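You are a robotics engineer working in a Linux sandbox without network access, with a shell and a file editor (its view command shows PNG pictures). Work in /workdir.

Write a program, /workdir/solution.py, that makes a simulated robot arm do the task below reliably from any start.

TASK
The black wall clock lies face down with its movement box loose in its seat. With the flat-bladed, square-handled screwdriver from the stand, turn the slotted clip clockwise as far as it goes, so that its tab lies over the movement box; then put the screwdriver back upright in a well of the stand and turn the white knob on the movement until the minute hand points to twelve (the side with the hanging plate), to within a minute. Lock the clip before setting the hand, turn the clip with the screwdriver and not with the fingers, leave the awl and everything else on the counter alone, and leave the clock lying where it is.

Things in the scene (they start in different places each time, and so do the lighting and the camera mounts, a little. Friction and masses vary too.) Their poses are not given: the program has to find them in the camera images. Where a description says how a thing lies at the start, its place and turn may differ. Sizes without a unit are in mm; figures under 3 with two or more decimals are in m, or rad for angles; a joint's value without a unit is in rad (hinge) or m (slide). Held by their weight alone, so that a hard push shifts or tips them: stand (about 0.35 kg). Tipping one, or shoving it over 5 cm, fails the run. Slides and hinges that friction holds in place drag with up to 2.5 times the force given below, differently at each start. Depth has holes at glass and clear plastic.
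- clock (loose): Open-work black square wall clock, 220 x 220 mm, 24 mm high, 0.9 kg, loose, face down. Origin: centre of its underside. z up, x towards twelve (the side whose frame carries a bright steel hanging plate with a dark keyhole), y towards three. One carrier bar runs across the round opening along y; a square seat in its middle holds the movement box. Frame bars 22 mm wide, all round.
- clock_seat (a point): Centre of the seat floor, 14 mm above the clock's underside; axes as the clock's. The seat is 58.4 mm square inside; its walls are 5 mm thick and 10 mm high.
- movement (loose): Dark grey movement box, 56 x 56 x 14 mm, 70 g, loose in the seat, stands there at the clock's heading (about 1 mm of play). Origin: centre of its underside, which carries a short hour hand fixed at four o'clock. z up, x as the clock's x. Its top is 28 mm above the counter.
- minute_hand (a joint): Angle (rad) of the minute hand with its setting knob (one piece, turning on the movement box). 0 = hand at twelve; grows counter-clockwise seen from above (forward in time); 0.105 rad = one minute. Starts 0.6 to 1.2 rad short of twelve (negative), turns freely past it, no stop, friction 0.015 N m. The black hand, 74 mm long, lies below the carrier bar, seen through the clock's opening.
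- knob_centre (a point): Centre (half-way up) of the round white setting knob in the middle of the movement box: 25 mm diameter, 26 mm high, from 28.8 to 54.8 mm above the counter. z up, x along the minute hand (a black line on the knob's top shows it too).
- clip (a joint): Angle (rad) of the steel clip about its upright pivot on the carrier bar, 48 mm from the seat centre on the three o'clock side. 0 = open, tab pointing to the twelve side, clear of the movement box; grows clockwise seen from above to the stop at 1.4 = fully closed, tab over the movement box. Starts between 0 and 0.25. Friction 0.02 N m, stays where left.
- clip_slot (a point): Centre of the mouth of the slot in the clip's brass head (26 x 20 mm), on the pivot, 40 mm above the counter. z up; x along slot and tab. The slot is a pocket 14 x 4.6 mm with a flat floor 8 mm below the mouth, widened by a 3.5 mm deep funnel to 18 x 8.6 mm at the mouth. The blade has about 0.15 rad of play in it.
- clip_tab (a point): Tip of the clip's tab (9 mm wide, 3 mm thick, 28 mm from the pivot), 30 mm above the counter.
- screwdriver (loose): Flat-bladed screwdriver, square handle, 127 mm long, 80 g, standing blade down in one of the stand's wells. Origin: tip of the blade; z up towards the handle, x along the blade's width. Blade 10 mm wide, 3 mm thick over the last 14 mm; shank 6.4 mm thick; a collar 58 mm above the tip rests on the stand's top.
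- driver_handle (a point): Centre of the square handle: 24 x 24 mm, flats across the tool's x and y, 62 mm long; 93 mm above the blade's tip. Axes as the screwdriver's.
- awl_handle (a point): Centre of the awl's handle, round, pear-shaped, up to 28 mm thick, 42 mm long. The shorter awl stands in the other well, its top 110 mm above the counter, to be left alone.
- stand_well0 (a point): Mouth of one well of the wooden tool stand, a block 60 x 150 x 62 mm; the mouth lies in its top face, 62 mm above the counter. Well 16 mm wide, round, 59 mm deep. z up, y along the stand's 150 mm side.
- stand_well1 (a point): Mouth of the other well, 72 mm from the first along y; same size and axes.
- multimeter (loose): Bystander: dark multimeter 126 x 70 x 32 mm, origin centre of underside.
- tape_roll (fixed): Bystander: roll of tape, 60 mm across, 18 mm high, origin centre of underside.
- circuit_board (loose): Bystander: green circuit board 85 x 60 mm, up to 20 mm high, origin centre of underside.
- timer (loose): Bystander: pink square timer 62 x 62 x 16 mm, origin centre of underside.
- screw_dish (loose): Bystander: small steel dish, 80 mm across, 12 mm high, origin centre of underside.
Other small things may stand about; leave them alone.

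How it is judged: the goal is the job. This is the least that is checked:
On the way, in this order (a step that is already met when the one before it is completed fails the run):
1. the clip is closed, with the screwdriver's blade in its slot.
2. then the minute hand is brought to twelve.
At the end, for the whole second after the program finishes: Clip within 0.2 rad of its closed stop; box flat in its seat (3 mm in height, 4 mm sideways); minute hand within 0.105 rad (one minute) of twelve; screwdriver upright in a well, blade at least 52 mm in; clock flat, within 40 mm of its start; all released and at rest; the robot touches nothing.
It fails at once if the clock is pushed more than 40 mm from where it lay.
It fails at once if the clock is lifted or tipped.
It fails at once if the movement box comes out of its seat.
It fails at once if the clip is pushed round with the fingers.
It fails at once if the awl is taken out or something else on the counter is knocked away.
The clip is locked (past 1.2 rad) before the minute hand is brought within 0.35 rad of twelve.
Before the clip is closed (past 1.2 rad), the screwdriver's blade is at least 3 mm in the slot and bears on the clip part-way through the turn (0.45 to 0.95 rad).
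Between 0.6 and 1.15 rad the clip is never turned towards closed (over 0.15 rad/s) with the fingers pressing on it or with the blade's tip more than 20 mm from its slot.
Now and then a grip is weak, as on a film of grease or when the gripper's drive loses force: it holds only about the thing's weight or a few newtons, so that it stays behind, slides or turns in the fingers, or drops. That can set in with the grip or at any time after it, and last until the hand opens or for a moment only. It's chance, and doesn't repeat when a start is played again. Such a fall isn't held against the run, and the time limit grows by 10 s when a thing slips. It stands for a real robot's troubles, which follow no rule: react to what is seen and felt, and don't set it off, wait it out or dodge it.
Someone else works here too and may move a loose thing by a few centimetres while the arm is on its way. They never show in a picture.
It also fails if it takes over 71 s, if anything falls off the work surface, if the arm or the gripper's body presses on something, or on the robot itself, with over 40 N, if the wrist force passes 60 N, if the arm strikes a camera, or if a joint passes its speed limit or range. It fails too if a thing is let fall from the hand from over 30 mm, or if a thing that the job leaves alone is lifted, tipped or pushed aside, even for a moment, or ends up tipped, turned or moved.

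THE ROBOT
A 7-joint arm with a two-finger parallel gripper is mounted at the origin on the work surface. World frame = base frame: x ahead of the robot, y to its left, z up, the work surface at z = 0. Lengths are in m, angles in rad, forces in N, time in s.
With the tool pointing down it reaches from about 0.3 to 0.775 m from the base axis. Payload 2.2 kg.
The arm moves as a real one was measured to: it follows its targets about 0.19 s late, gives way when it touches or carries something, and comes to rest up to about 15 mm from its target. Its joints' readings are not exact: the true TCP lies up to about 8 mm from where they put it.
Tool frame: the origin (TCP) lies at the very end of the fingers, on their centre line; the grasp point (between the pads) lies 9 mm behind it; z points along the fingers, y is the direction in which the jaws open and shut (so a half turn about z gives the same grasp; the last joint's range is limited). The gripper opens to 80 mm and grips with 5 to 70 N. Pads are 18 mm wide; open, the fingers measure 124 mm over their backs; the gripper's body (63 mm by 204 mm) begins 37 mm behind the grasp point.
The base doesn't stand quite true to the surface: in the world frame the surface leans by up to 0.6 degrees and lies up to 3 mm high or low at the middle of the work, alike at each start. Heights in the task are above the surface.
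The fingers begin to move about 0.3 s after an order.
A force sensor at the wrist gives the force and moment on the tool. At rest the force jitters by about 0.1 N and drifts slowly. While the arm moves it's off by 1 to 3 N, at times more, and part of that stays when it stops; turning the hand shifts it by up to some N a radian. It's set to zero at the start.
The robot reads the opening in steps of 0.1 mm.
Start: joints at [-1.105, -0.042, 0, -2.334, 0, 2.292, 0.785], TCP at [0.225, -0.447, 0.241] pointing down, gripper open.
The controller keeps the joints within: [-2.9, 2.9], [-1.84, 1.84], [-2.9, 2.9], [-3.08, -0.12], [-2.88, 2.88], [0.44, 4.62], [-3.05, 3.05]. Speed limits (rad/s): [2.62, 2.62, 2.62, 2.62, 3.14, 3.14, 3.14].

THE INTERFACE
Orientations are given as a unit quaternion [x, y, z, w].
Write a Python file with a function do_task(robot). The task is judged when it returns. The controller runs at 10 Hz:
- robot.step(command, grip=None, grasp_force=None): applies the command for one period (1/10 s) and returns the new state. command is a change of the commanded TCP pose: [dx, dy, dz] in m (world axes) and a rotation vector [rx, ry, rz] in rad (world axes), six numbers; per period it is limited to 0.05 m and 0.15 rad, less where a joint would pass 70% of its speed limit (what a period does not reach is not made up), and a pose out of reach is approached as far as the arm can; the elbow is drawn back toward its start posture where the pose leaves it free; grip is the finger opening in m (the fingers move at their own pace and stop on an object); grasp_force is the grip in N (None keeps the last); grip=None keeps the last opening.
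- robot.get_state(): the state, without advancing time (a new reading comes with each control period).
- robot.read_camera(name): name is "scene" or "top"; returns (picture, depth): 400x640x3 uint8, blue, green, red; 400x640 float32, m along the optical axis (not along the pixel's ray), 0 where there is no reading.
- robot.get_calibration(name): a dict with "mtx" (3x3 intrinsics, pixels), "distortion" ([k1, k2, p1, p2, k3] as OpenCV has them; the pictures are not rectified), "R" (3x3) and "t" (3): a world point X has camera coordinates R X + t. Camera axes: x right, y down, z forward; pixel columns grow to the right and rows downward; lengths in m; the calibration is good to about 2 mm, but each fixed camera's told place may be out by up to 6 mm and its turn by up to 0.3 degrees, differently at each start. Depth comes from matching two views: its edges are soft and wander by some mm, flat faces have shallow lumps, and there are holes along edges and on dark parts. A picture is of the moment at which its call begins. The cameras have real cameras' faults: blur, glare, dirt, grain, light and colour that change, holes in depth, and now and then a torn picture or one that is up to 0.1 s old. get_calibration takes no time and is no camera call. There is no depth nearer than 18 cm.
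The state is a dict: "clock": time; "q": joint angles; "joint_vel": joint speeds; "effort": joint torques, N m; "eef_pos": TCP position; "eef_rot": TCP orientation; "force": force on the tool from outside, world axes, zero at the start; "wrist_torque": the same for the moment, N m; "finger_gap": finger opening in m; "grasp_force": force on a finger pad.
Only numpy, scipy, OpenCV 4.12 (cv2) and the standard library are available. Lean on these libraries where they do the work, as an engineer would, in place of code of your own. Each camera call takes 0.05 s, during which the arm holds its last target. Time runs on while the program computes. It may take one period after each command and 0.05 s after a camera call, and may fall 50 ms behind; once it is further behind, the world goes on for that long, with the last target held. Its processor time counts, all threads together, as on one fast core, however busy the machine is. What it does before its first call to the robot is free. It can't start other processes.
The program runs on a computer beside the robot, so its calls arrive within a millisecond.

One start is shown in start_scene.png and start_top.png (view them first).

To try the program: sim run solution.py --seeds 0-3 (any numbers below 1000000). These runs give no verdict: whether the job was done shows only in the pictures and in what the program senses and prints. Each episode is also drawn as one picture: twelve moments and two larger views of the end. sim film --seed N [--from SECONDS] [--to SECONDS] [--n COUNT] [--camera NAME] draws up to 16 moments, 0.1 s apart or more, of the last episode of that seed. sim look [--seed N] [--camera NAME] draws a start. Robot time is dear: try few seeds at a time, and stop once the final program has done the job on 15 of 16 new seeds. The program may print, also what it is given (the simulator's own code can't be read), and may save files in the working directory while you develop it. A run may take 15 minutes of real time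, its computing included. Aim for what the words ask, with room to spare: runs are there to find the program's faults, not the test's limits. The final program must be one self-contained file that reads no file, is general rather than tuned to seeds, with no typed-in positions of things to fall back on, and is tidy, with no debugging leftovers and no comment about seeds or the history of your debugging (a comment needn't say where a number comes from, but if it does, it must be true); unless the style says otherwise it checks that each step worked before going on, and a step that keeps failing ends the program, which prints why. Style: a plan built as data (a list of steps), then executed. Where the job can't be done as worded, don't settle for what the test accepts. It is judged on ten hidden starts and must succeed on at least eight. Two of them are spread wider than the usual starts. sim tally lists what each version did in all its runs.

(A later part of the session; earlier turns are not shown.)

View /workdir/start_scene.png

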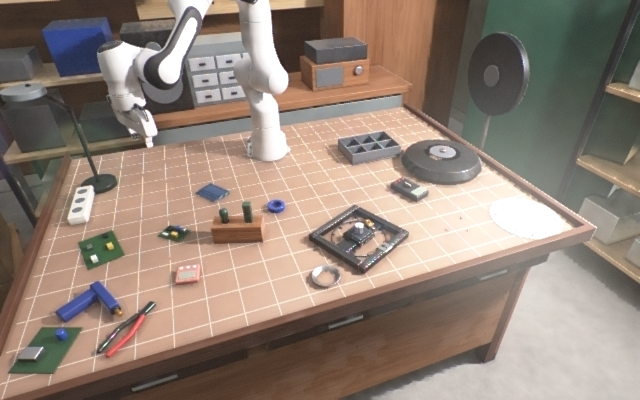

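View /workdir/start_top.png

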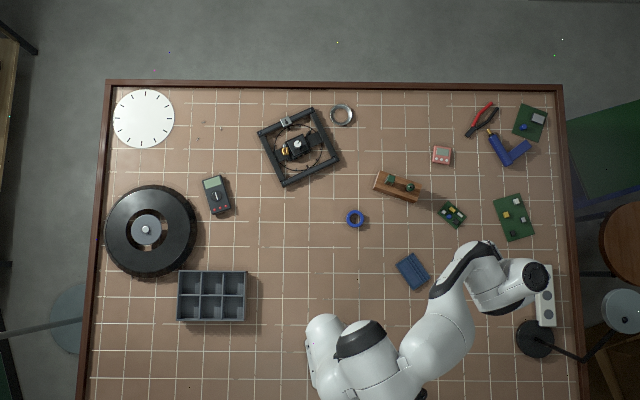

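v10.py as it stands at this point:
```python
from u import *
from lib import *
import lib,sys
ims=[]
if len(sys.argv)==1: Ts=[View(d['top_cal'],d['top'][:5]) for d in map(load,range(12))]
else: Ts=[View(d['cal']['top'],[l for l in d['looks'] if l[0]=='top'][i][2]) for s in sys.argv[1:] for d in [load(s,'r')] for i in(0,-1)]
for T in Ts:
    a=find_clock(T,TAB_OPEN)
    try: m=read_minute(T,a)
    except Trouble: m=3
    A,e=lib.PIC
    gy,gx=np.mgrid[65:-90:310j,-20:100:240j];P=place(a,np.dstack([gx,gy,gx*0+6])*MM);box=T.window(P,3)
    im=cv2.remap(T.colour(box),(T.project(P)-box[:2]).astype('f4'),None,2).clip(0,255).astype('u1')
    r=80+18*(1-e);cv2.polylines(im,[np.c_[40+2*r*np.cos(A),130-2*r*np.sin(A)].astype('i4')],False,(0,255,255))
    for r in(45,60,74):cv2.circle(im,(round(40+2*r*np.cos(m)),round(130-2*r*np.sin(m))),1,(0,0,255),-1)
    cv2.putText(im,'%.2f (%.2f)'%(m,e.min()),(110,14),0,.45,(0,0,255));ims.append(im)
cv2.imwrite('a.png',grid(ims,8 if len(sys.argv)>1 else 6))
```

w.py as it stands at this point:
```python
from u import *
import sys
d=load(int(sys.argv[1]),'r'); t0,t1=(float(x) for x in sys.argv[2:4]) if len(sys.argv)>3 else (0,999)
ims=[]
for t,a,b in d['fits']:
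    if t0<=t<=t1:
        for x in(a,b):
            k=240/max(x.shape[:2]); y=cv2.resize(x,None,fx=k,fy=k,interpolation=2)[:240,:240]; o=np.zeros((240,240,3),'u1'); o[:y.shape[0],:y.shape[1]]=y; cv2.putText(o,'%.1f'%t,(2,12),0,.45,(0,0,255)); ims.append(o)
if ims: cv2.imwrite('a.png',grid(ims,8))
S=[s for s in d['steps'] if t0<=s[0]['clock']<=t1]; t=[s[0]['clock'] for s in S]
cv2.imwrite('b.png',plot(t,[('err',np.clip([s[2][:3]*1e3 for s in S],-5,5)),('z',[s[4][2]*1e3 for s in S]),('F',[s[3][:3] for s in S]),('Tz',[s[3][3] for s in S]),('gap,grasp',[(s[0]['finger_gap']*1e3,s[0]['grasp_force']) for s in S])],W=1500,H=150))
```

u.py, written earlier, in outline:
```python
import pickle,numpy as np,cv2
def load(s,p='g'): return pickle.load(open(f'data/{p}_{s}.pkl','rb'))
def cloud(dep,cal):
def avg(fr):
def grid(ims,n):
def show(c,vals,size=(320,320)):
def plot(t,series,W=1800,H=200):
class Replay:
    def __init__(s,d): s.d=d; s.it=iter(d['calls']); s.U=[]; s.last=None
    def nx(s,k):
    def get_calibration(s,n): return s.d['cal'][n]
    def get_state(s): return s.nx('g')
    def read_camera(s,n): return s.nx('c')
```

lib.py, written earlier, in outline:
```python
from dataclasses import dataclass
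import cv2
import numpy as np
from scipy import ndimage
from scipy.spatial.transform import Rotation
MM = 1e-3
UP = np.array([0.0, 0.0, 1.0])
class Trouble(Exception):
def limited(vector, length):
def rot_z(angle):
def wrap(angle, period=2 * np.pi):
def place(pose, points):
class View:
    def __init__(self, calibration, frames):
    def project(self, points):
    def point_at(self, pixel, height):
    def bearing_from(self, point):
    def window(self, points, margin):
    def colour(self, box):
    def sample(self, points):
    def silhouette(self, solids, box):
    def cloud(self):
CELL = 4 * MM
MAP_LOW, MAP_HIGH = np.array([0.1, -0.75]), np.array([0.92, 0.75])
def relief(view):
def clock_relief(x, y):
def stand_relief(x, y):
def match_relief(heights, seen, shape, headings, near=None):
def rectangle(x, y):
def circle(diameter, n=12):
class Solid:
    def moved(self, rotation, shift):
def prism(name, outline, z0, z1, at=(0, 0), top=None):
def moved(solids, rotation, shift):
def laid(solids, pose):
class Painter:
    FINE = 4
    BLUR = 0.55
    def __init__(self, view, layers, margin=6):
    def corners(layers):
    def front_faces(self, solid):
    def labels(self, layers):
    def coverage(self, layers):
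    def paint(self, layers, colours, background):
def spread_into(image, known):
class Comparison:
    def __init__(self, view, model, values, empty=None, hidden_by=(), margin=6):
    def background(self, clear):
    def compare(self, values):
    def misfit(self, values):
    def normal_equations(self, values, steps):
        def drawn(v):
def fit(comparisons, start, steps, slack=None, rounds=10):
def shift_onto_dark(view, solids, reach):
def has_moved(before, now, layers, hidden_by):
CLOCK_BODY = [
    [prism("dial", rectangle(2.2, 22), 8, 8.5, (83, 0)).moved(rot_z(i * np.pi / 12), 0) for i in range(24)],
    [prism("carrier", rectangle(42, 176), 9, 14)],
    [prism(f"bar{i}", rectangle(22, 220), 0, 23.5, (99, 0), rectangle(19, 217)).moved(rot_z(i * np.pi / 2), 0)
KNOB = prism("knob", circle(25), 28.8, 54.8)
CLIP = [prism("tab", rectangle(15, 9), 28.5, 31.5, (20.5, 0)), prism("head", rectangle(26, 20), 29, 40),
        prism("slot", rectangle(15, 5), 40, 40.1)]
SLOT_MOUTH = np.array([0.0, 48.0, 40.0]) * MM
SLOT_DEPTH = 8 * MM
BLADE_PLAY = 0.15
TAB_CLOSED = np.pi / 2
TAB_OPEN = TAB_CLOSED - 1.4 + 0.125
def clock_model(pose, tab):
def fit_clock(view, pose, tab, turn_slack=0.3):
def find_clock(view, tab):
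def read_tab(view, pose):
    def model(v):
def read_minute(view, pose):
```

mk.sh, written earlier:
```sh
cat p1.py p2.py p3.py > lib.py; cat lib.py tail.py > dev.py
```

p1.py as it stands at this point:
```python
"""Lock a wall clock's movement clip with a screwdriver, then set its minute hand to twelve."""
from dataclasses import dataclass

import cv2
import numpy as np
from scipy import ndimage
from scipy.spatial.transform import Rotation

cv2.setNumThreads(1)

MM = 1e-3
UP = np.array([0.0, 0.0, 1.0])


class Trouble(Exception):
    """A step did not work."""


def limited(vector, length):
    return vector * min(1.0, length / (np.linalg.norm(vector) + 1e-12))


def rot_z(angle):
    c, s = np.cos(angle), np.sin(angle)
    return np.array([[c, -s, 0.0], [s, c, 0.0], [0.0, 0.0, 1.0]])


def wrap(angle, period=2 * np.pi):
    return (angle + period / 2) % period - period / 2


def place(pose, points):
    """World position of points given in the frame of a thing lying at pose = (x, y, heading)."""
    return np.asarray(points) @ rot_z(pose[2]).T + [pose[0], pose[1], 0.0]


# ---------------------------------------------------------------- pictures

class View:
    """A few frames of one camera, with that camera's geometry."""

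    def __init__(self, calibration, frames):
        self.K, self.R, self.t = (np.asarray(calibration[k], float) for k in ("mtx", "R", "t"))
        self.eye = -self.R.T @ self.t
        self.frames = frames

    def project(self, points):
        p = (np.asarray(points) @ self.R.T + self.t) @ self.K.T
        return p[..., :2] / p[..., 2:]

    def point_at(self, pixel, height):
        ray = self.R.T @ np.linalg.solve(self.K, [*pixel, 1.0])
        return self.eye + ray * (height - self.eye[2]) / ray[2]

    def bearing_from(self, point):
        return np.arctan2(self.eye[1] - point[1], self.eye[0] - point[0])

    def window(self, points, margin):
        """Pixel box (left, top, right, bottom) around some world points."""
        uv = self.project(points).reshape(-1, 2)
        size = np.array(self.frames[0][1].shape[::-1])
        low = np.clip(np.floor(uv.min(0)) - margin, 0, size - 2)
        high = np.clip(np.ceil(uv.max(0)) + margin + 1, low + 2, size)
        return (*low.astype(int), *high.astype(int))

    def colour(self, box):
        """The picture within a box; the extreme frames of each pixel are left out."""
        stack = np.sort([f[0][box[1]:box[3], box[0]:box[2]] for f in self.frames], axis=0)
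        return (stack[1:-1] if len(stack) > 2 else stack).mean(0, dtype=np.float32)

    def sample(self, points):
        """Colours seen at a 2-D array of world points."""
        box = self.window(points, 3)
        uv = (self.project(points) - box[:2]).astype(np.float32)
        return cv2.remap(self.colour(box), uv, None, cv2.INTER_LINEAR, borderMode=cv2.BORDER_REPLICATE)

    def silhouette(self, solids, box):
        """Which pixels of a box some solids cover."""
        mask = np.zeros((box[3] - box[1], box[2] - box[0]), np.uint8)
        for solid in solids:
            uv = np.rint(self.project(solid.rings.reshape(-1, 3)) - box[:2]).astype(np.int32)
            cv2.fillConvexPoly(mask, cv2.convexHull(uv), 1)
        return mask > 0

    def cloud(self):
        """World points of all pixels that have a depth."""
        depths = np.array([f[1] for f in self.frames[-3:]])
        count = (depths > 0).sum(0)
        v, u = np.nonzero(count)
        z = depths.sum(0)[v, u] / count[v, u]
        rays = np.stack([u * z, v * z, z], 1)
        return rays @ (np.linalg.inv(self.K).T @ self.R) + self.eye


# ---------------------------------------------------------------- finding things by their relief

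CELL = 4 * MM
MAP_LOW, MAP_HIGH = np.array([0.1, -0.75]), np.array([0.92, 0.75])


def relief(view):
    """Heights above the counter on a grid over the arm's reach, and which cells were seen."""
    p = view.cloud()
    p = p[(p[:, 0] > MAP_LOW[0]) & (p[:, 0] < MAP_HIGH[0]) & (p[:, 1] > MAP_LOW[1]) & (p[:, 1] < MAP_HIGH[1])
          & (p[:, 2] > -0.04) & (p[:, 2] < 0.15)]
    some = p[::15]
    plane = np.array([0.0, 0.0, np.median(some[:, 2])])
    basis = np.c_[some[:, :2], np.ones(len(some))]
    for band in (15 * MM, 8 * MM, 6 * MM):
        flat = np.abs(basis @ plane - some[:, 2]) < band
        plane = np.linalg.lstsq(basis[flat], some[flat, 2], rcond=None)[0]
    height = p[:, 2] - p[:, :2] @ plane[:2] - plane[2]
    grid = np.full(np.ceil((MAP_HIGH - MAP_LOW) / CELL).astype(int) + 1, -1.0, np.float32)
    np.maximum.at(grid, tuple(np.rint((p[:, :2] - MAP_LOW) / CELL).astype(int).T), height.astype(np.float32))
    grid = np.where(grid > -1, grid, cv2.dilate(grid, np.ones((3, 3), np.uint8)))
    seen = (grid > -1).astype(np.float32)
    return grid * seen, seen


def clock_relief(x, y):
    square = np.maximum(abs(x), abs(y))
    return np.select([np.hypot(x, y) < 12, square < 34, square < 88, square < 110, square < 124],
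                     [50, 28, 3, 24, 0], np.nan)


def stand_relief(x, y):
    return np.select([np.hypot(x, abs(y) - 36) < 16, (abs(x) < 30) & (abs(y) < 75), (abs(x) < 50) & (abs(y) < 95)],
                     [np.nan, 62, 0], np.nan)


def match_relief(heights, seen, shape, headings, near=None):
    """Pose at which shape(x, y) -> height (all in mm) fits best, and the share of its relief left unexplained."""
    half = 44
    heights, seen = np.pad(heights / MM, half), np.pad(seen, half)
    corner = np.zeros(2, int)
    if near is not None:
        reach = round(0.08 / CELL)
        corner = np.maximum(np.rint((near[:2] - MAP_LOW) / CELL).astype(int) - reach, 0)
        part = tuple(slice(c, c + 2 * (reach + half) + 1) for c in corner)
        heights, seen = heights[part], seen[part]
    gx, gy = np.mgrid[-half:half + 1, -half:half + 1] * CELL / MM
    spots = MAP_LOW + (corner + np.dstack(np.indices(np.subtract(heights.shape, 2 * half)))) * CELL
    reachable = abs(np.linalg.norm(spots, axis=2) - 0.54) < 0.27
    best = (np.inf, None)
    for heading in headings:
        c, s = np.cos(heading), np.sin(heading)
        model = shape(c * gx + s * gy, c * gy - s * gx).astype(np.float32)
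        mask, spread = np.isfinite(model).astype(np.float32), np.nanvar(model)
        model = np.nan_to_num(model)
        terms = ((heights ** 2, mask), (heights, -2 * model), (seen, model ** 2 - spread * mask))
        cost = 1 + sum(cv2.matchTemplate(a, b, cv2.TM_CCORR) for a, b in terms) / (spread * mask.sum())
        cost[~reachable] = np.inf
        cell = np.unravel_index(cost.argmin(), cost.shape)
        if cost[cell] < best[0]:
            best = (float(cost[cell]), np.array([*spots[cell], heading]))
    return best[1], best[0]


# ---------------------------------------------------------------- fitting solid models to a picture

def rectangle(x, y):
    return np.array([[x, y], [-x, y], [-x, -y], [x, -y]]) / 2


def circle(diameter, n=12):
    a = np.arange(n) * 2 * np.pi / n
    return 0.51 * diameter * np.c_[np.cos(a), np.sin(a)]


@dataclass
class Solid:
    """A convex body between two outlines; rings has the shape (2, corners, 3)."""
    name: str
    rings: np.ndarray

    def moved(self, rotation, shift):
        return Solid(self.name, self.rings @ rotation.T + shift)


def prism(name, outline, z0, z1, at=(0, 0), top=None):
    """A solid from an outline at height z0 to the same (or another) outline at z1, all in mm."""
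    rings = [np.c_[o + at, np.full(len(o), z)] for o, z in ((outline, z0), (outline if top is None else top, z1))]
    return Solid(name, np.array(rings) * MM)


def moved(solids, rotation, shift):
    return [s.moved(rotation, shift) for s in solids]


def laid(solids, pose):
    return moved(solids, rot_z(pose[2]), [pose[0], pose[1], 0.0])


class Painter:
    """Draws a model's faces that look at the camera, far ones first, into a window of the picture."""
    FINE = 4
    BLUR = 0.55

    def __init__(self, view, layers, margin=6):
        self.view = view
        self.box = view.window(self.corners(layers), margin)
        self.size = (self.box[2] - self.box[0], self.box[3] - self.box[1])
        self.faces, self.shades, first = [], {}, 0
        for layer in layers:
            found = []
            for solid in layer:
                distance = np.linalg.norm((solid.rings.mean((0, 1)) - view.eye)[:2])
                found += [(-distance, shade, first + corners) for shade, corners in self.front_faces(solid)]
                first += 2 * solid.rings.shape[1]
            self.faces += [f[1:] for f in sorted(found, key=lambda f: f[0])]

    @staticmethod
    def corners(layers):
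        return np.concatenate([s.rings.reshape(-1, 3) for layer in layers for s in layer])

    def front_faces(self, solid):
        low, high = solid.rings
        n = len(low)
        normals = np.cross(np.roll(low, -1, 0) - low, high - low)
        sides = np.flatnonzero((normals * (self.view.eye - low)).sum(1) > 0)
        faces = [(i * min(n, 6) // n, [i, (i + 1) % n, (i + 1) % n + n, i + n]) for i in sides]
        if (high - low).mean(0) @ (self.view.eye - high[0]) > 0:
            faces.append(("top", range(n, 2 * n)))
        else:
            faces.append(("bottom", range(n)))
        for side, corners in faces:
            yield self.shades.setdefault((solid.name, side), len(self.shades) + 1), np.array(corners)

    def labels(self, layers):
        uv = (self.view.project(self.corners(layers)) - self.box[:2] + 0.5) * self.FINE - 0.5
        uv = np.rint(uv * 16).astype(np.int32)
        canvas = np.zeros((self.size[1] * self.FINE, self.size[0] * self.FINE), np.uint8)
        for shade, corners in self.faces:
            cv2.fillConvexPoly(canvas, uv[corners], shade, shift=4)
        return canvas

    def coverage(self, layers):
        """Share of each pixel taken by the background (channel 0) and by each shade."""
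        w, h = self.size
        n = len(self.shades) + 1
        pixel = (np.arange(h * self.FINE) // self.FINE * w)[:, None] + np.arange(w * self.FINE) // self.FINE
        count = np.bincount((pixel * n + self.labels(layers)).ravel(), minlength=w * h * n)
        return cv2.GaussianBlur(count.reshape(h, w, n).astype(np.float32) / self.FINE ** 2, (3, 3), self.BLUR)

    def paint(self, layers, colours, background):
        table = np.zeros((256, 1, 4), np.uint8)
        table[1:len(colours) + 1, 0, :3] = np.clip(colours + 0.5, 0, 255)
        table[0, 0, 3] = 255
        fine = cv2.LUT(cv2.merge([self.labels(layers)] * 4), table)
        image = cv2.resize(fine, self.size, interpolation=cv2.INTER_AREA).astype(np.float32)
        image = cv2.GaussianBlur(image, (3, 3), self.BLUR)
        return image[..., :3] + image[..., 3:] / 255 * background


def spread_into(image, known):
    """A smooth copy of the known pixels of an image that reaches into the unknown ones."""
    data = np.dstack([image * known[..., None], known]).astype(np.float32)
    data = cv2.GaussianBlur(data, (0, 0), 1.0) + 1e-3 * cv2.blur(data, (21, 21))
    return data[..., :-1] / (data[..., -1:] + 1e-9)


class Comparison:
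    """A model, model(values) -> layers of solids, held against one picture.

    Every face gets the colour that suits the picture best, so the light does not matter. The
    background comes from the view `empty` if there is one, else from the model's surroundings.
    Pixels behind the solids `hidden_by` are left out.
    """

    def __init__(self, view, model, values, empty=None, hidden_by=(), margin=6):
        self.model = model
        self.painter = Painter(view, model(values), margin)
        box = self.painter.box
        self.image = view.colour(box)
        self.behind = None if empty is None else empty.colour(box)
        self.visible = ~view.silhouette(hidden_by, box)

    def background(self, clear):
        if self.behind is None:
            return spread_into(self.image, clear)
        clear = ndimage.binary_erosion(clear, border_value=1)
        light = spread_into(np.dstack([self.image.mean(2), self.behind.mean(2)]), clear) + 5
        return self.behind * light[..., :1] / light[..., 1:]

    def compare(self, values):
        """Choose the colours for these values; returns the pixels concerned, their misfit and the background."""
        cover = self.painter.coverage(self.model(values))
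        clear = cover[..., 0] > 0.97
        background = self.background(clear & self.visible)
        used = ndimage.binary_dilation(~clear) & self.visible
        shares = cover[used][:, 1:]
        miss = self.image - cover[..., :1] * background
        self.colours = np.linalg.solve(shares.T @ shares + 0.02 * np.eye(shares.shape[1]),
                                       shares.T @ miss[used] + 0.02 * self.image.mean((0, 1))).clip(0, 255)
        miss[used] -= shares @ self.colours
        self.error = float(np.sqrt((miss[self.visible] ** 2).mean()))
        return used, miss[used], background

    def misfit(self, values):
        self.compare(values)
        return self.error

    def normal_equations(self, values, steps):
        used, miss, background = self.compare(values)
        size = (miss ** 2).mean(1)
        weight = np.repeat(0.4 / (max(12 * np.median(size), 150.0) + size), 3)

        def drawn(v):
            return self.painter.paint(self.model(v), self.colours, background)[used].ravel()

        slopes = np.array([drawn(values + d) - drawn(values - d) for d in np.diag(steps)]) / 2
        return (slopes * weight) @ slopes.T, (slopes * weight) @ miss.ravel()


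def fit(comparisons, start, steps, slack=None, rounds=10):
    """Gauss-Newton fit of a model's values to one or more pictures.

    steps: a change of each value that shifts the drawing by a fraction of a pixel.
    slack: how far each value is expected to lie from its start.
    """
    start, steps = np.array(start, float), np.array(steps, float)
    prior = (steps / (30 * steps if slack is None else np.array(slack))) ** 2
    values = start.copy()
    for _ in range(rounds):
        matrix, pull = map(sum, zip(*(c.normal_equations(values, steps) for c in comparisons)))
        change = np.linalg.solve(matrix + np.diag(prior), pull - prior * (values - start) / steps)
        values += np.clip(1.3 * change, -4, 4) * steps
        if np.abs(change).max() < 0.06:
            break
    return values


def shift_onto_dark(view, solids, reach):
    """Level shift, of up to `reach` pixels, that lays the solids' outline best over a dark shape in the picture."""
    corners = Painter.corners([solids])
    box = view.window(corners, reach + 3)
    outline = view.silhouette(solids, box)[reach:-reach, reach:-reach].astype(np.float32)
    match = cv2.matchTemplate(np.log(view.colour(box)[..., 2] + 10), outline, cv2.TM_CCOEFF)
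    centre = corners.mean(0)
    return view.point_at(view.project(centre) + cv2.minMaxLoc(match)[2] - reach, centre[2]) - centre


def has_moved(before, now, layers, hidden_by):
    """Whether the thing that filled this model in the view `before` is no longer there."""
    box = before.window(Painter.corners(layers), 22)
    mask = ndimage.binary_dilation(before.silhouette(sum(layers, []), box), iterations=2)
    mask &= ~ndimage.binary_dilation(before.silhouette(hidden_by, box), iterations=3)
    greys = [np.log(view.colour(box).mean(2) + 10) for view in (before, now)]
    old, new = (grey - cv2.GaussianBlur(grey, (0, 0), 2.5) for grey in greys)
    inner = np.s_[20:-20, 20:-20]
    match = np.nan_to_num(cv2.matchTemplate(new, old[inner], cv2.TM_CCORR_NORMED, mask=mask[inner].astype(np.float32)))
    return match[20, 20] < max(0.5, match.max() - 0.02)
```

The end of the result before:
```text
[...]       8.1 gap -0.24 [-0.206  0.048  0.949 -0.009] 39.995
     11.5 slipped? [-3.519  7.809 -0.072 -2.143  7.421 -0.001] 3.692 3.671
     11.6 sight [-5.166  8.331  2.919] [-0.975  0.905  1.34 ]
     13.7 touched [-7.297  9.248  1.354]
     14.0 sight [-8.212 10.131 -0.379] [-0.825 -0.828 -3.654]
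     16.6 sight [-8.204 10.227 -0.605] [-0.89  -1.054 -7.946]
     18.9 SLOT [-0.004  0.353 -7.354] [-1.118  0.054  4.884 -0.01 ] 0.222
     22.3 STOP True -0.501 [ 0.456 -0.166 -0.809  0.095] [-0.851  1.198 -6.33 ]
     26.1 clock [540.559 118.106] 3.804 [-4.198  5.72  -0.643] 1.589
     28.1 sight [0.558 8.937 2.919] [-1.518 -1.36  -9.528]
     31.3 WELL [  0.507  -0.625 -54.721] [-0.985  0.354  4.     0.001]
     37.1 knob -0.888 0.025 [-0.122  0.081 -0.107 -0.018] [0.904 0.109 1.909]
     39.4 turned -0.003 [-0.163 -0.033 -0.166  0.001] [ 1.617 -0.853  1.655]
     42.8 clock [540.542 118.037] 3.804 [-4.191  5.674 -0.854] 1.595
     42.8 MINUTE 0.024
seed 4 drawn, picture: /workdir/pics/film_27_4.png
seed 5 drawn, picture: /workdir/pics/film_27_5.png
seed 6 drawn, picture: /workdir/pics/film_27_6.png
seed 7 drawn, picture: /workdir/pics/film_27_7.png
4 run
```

```bash
cd /workdir; python3 v10.py 0 1 4 5 6 7; cp a.png c.png; python3 w.py 6 0 17; cat > v11.py <<'E'
from u import *
o=[]
for s,t in((0,22.3),(1,23.3),(4,22.1),(5,23.4),(7,22.3)):
    S=[x for x in load(s,'r')['steps'] if t-4<x[0]['clock']<t+1.6];y=np.array([x[5] for x in S])
    o.append(plot([x[0]['clock'] for x in S],[('Tz, yaw/10,Fz/50',np.c_[[x[3][3] for x in S],(y-y.min())/10,[x[3][2]/50 for x in S]])],W=1920,H=130))
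cv2.imwrite('c.png',np.vstack([cv2.imread('c.png')]+o))
E
python3 v11.py
```

View /workdir/a.png

View /workdir/c.png

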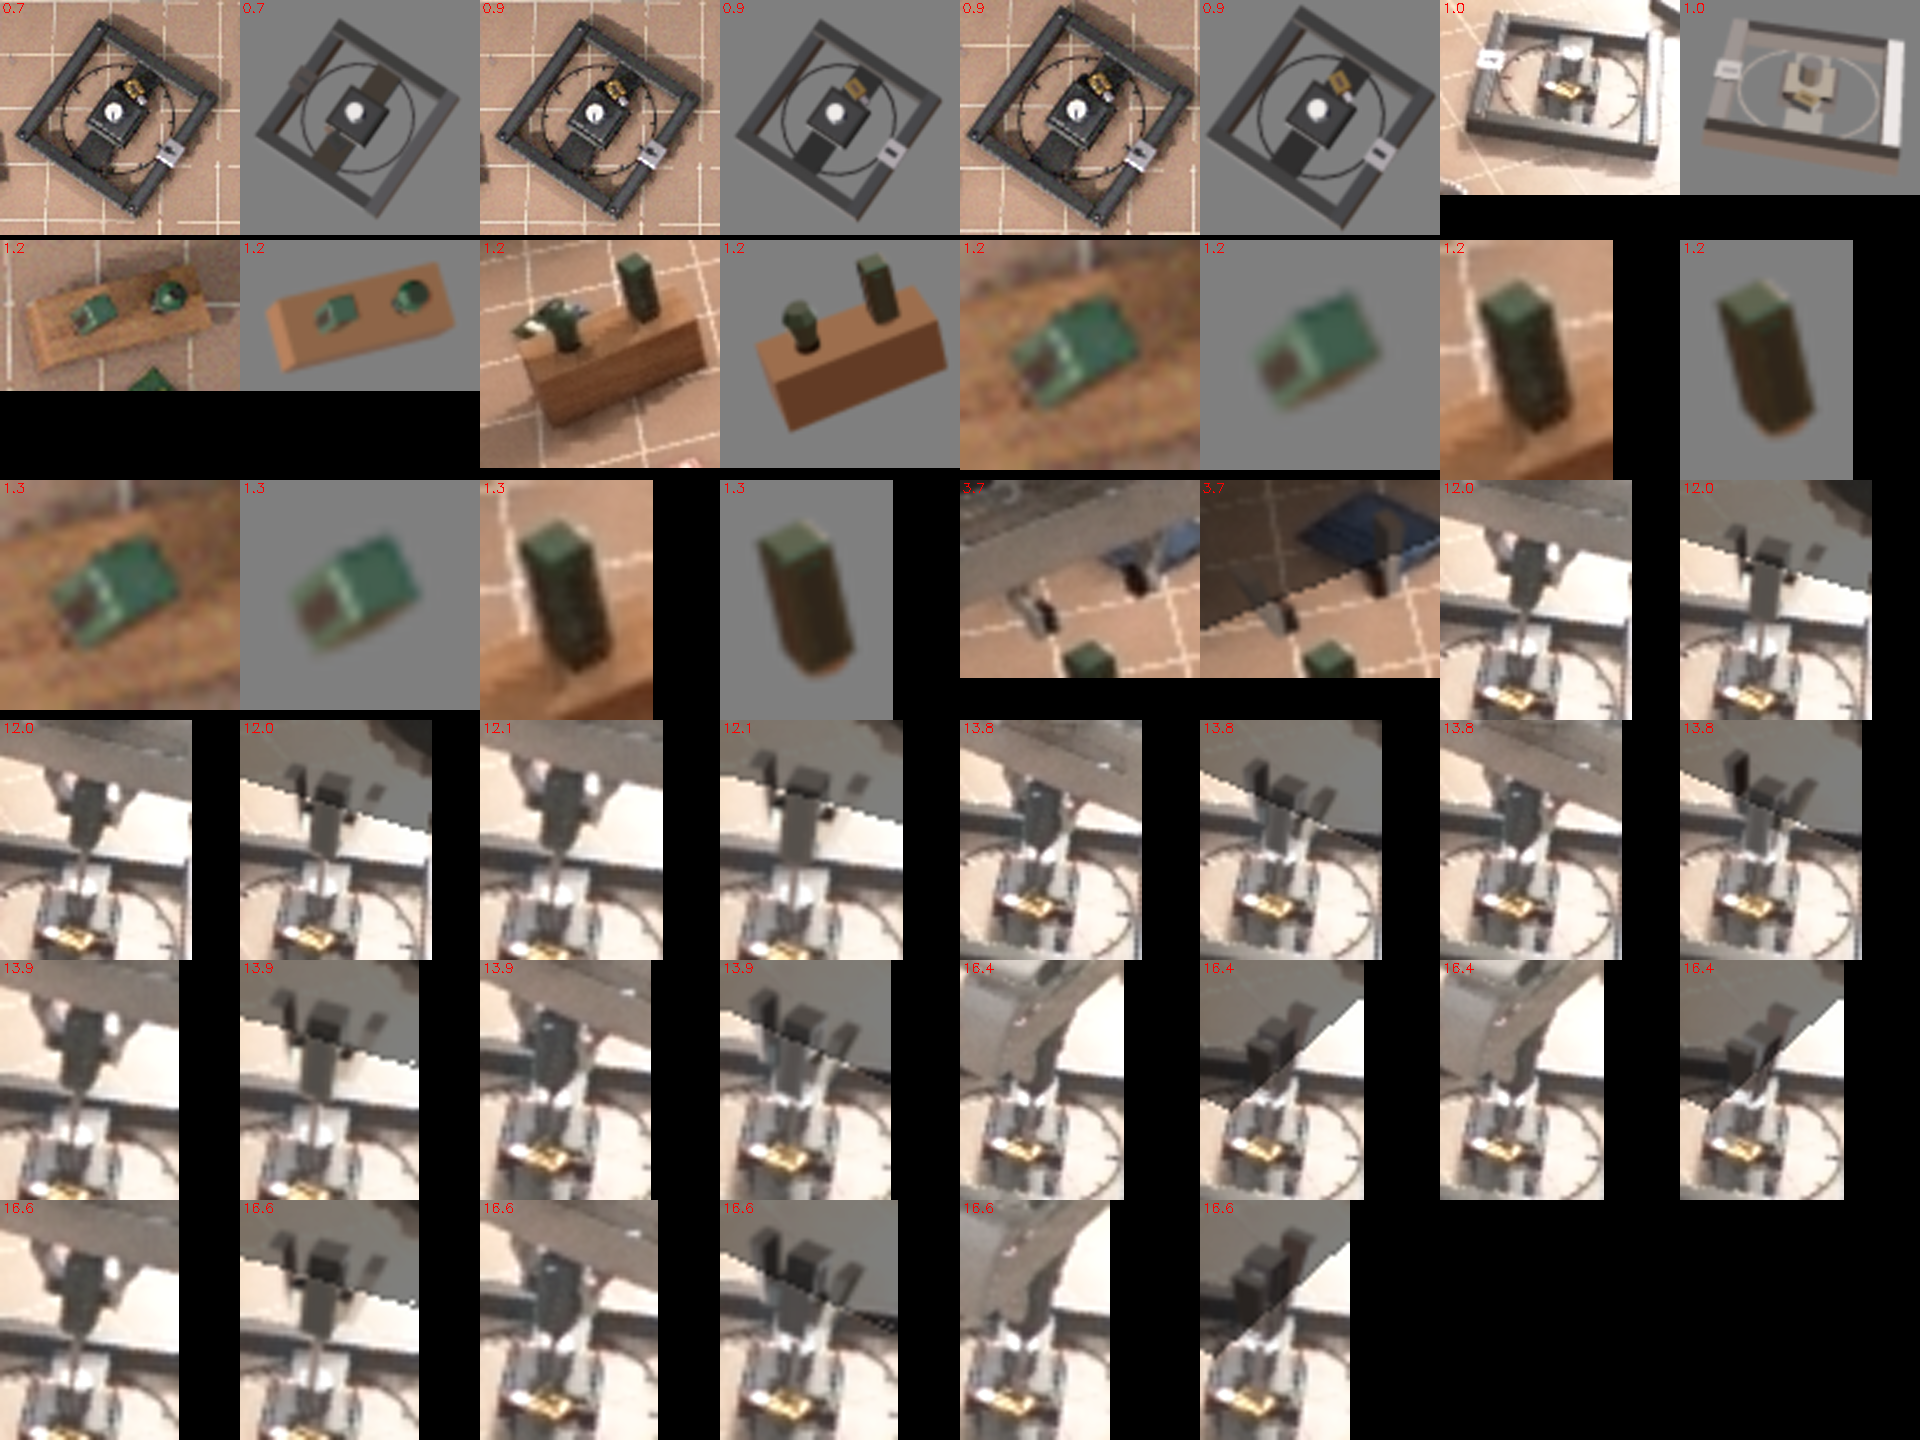

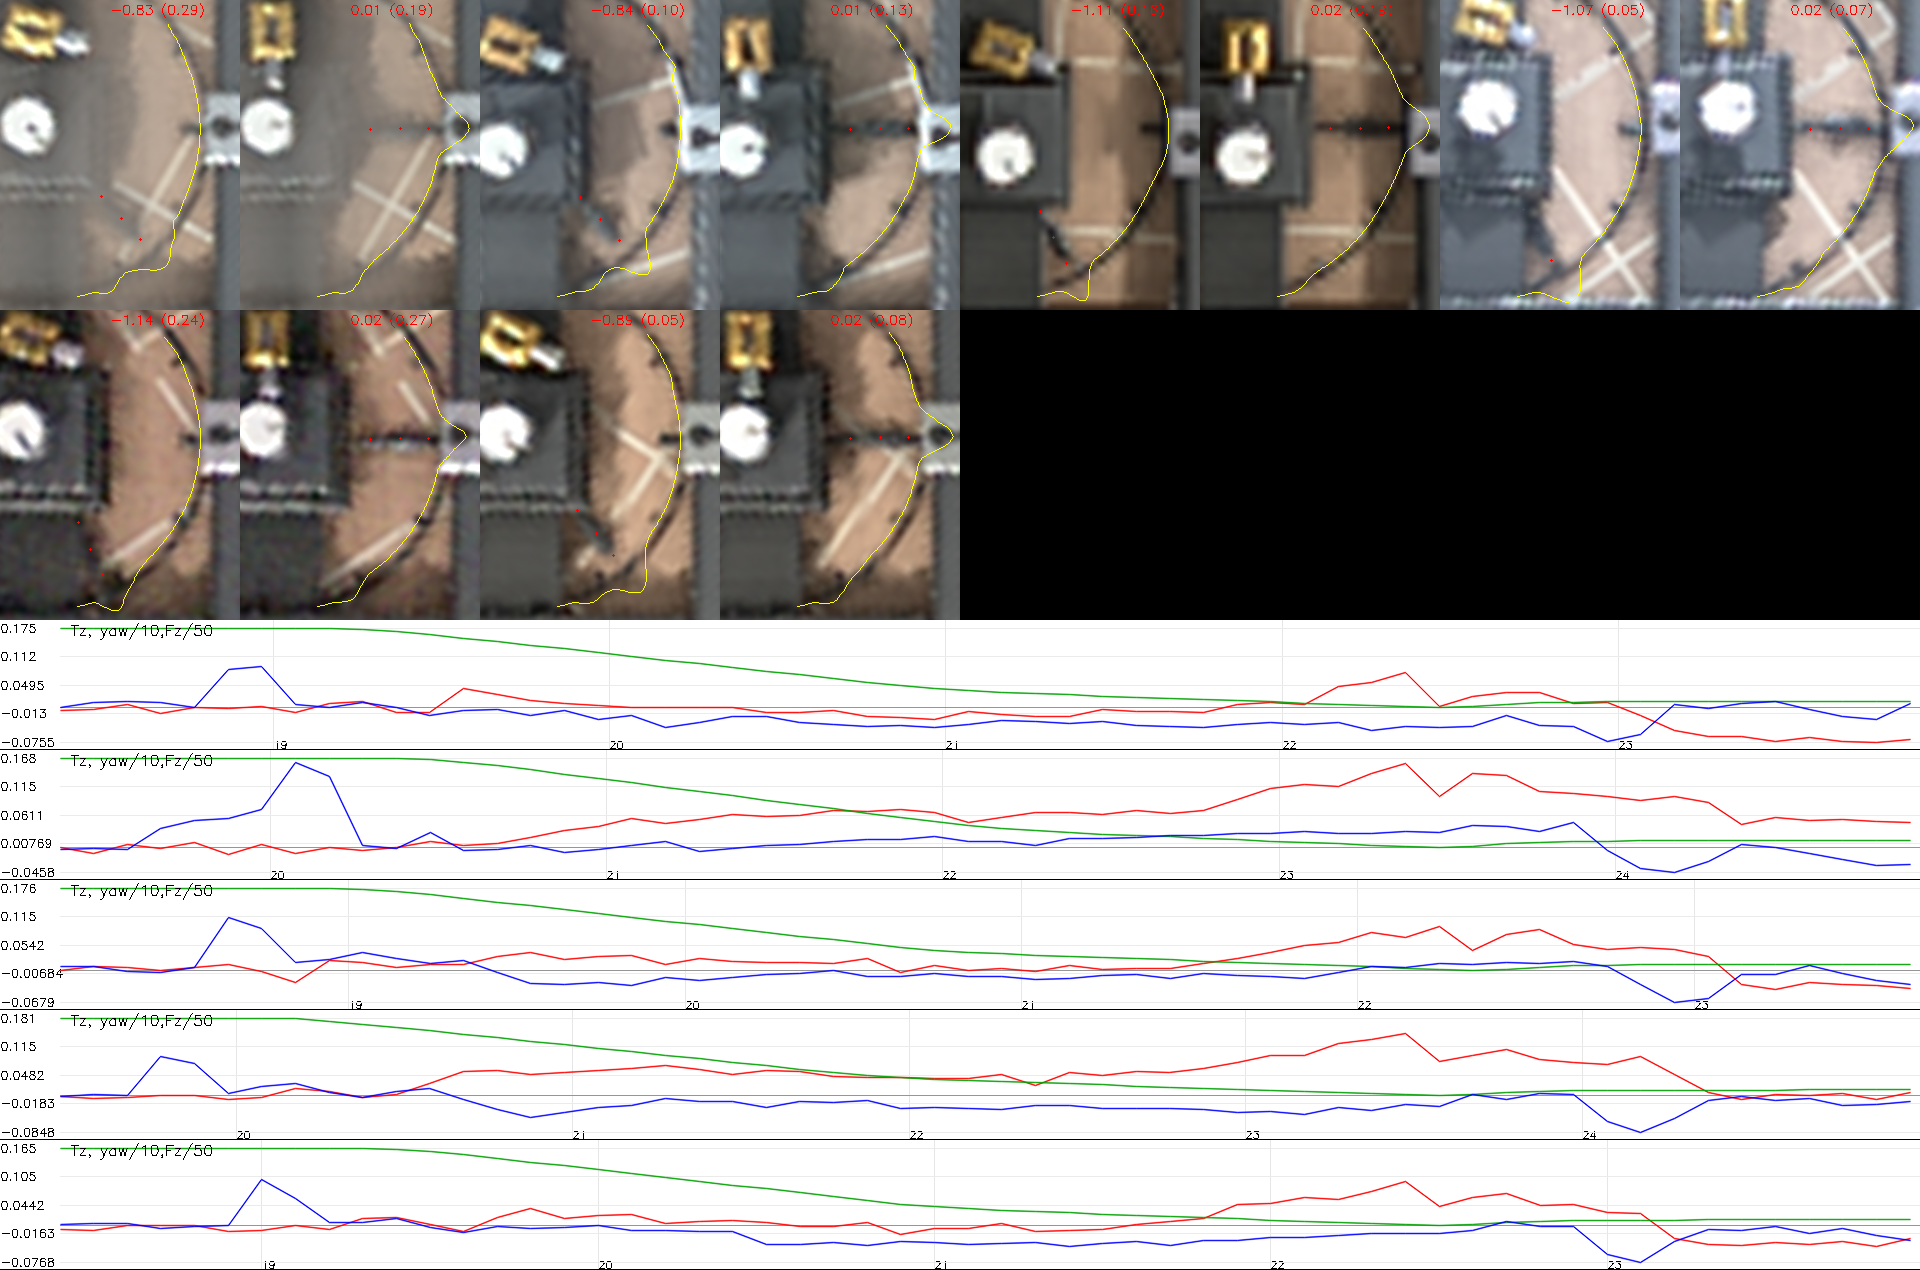

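```bash
cd /workdir; cat > v12.py <<'E'
from u import *
from lib import *
import lib
np.set_printoptions(suppress=True,linewidth=220,precision=1)
for s in range(12):
    d=load(s); T,S=[View(d[n+'_cal'],d[n][:5]) for n in('top','scene')]
    a=find_clock(T,TAB_OPEN);r=match_relief(*relief(S),clock_relief,[a[2]],near=a)[0]
    pic=Comparison(S,lambda v:clock_model(v,.33),r);o=[]
    ray=(S.eye-a)*[1,1,0];ray/=np.linalg.norm(ray)
    for st in [a+shift_onto_dark(S, laid(CLOCK_BODY[1] + CLOCK_BODY[2], a), 8)]+[r+k*MM*ray for k in(-12,0,12)]:
        v=fit([pic],st,[MM,MM,.01],[.03,.03,.003]);o+=[(v-a)[:2]/MM,round(pic.misfit(v),1)]
    print(s,(r-a)[:2]/MM,'|',*o)
def H(g):
    cd,z0,z1,sd=g
    lib.HANDLE[0]=[prism("collar", circle(cd), z0, z1)];lib.HANDLE[1][0]=prism("handle", rectangle(21.5, 21.5), z1, 123);lib.SHAFT[1]=[prism("shank", circle(sd, 6), 14, z0)]
for s,o in {0:(-15,7.3,2.1),1:(2.2,2.5,.8),4:(-12.5,8.6,.7),5:(-5.7,2.3,.1),7:(-7.3,9.2,1.3)}.items():
    d=load(s,'r');V=lambda i:View(d['cal']['scene'],d['looks'][i][2]);o=np.array(o)*MM
    st=d['looks'][3][1];h=Hand(st['eef_pos'],Rotation.from_quat(st['eef_rot']).as_matrix()*[1,-1,-1],st['finger_gap'])
    def m(v): H(v[2:]);return held_driver(h,np.r_[v[:2],o[2]],[0,.002,0])
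    v=np.r_[o[:2],19,58,64,5.8]
    v=fit([Comparison(V(3),m,v,V(1),[HAND_BODY.moved(h.rotation,h.position+o)])],v,[MM,MM,1.5,1.5,1.5,1],[.01,.01,3,3,3,1]);print(s,(v[:2]-o[:2])/MM,v[2:])
E
python3 - <<'E'
s=open('/workdir/p1.py').read()
s=s.replace('''    grid = np.full(''','''    p = view.eye + (p - view.eye) * ((height - view.eye[2]) / (p[:, 2] - view.eye[2]))[:, None]
    cells = np.rint((p[:, :2].clip(MAP_LOW, MAP_HIGH) - MAP_LOW) / CELL).astype(int)
    grid = np.full(''').replace("tuple(np.rint((p[:, :2] - MAP_LOW) / CELL).astype(int).T)","tuple(cells.T)")
open('/workdir/p1.py','w').write(s)
E
sh mk.sh; OPENBLAS_NUM_THREADS=1 python3 v12.py
```

```text
0 [-18.8   0.4] | [-17.3   2.4] 13.2 [-17.5   2.5] 13.1 [-17.5   2.4] 13.1 [-17.4   2.4] 13.3
1 [  7.5 -10.8] | [  9.6 -13.7] 11.7 [-7.4 -3.6] 15.8 [  9.2 -13.5] 11.8 [  9.6 -13.8] 11.7
2 [-10.9   3.7] | [-6.1  0.9] 12.9 [-18.9   8.7] 21.0 [-6.8  1.4] 13.0 [-6.2  1.1] 13.0
3 [2.1 5.3] | [ 4.9 -2.1] 17.2 [1.7 4.3] 17.6 [3.2 2.6] 16.8 [3.7 1.4] 16.9
4 [-4.6  3.5] | [-3.  4.] 10.0 [-3.4  4.5] 10.1 [-2.9  4.1] 10.0 [-3.   4.1] 10.0
5 [-1.9 -1.3] | [-1.2 -1.3] 11.7 [-2.1 -0.7] 11.7 [-1.4 -1.1] 11.7 [-0.8 -1.5] 11.7
6 [3.6 3.8] | [19.4 -7.4] 23.6 [1.7 4.3] 20.4 [1.7 4.2] 20.4 [18.9 -7.1] 23.5
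7 [-4.5  3.7] | [-4.1  5.6] 7.8 [-4.3  5.7] 7.8 [-4.1  5.6] 7.8 [-3.8  5.1] 8.0
8 [ 8.4 -2.2] | [12.2 -1.2] 17.5 [2.8 3.8] 23.2 [11.9 -0.9] 17.6 [13.2 -1.6] 17.4
9 [-10.9   4.5] | [-11.   -0.2] 15.2 [-11.3   1.6] 14.7 [-11.1   1.4] 14.8 [-10.8   1.3] 14.7
10 [1.9 5.5] | [4.6 3.5] 11.5 [-10.2  10.1] 17.9 [4.4 3.7] 11.4 [5.4 3.1] 11.6
11 [5.4 3.6] | [4.7 0.6] 8.8 [4.3 1. ] 8.7 [4.8 0.9] 8.8 [5.1 0.9] 8.7
0 [-1.1  0.1] [19.5 56.4 63.2  5.6]
1 [ 0.2 -0.5] [20.5 59.6 65.3  5.4]
4 [ 0.  -0.4] [20.  59.2 65.8  5.3]
5 [ 0.9 -1.1] [18.1 58.  66.6  5.9]
7 [1.7 0.2] [18.1 58.7 65.2  6. ]
```

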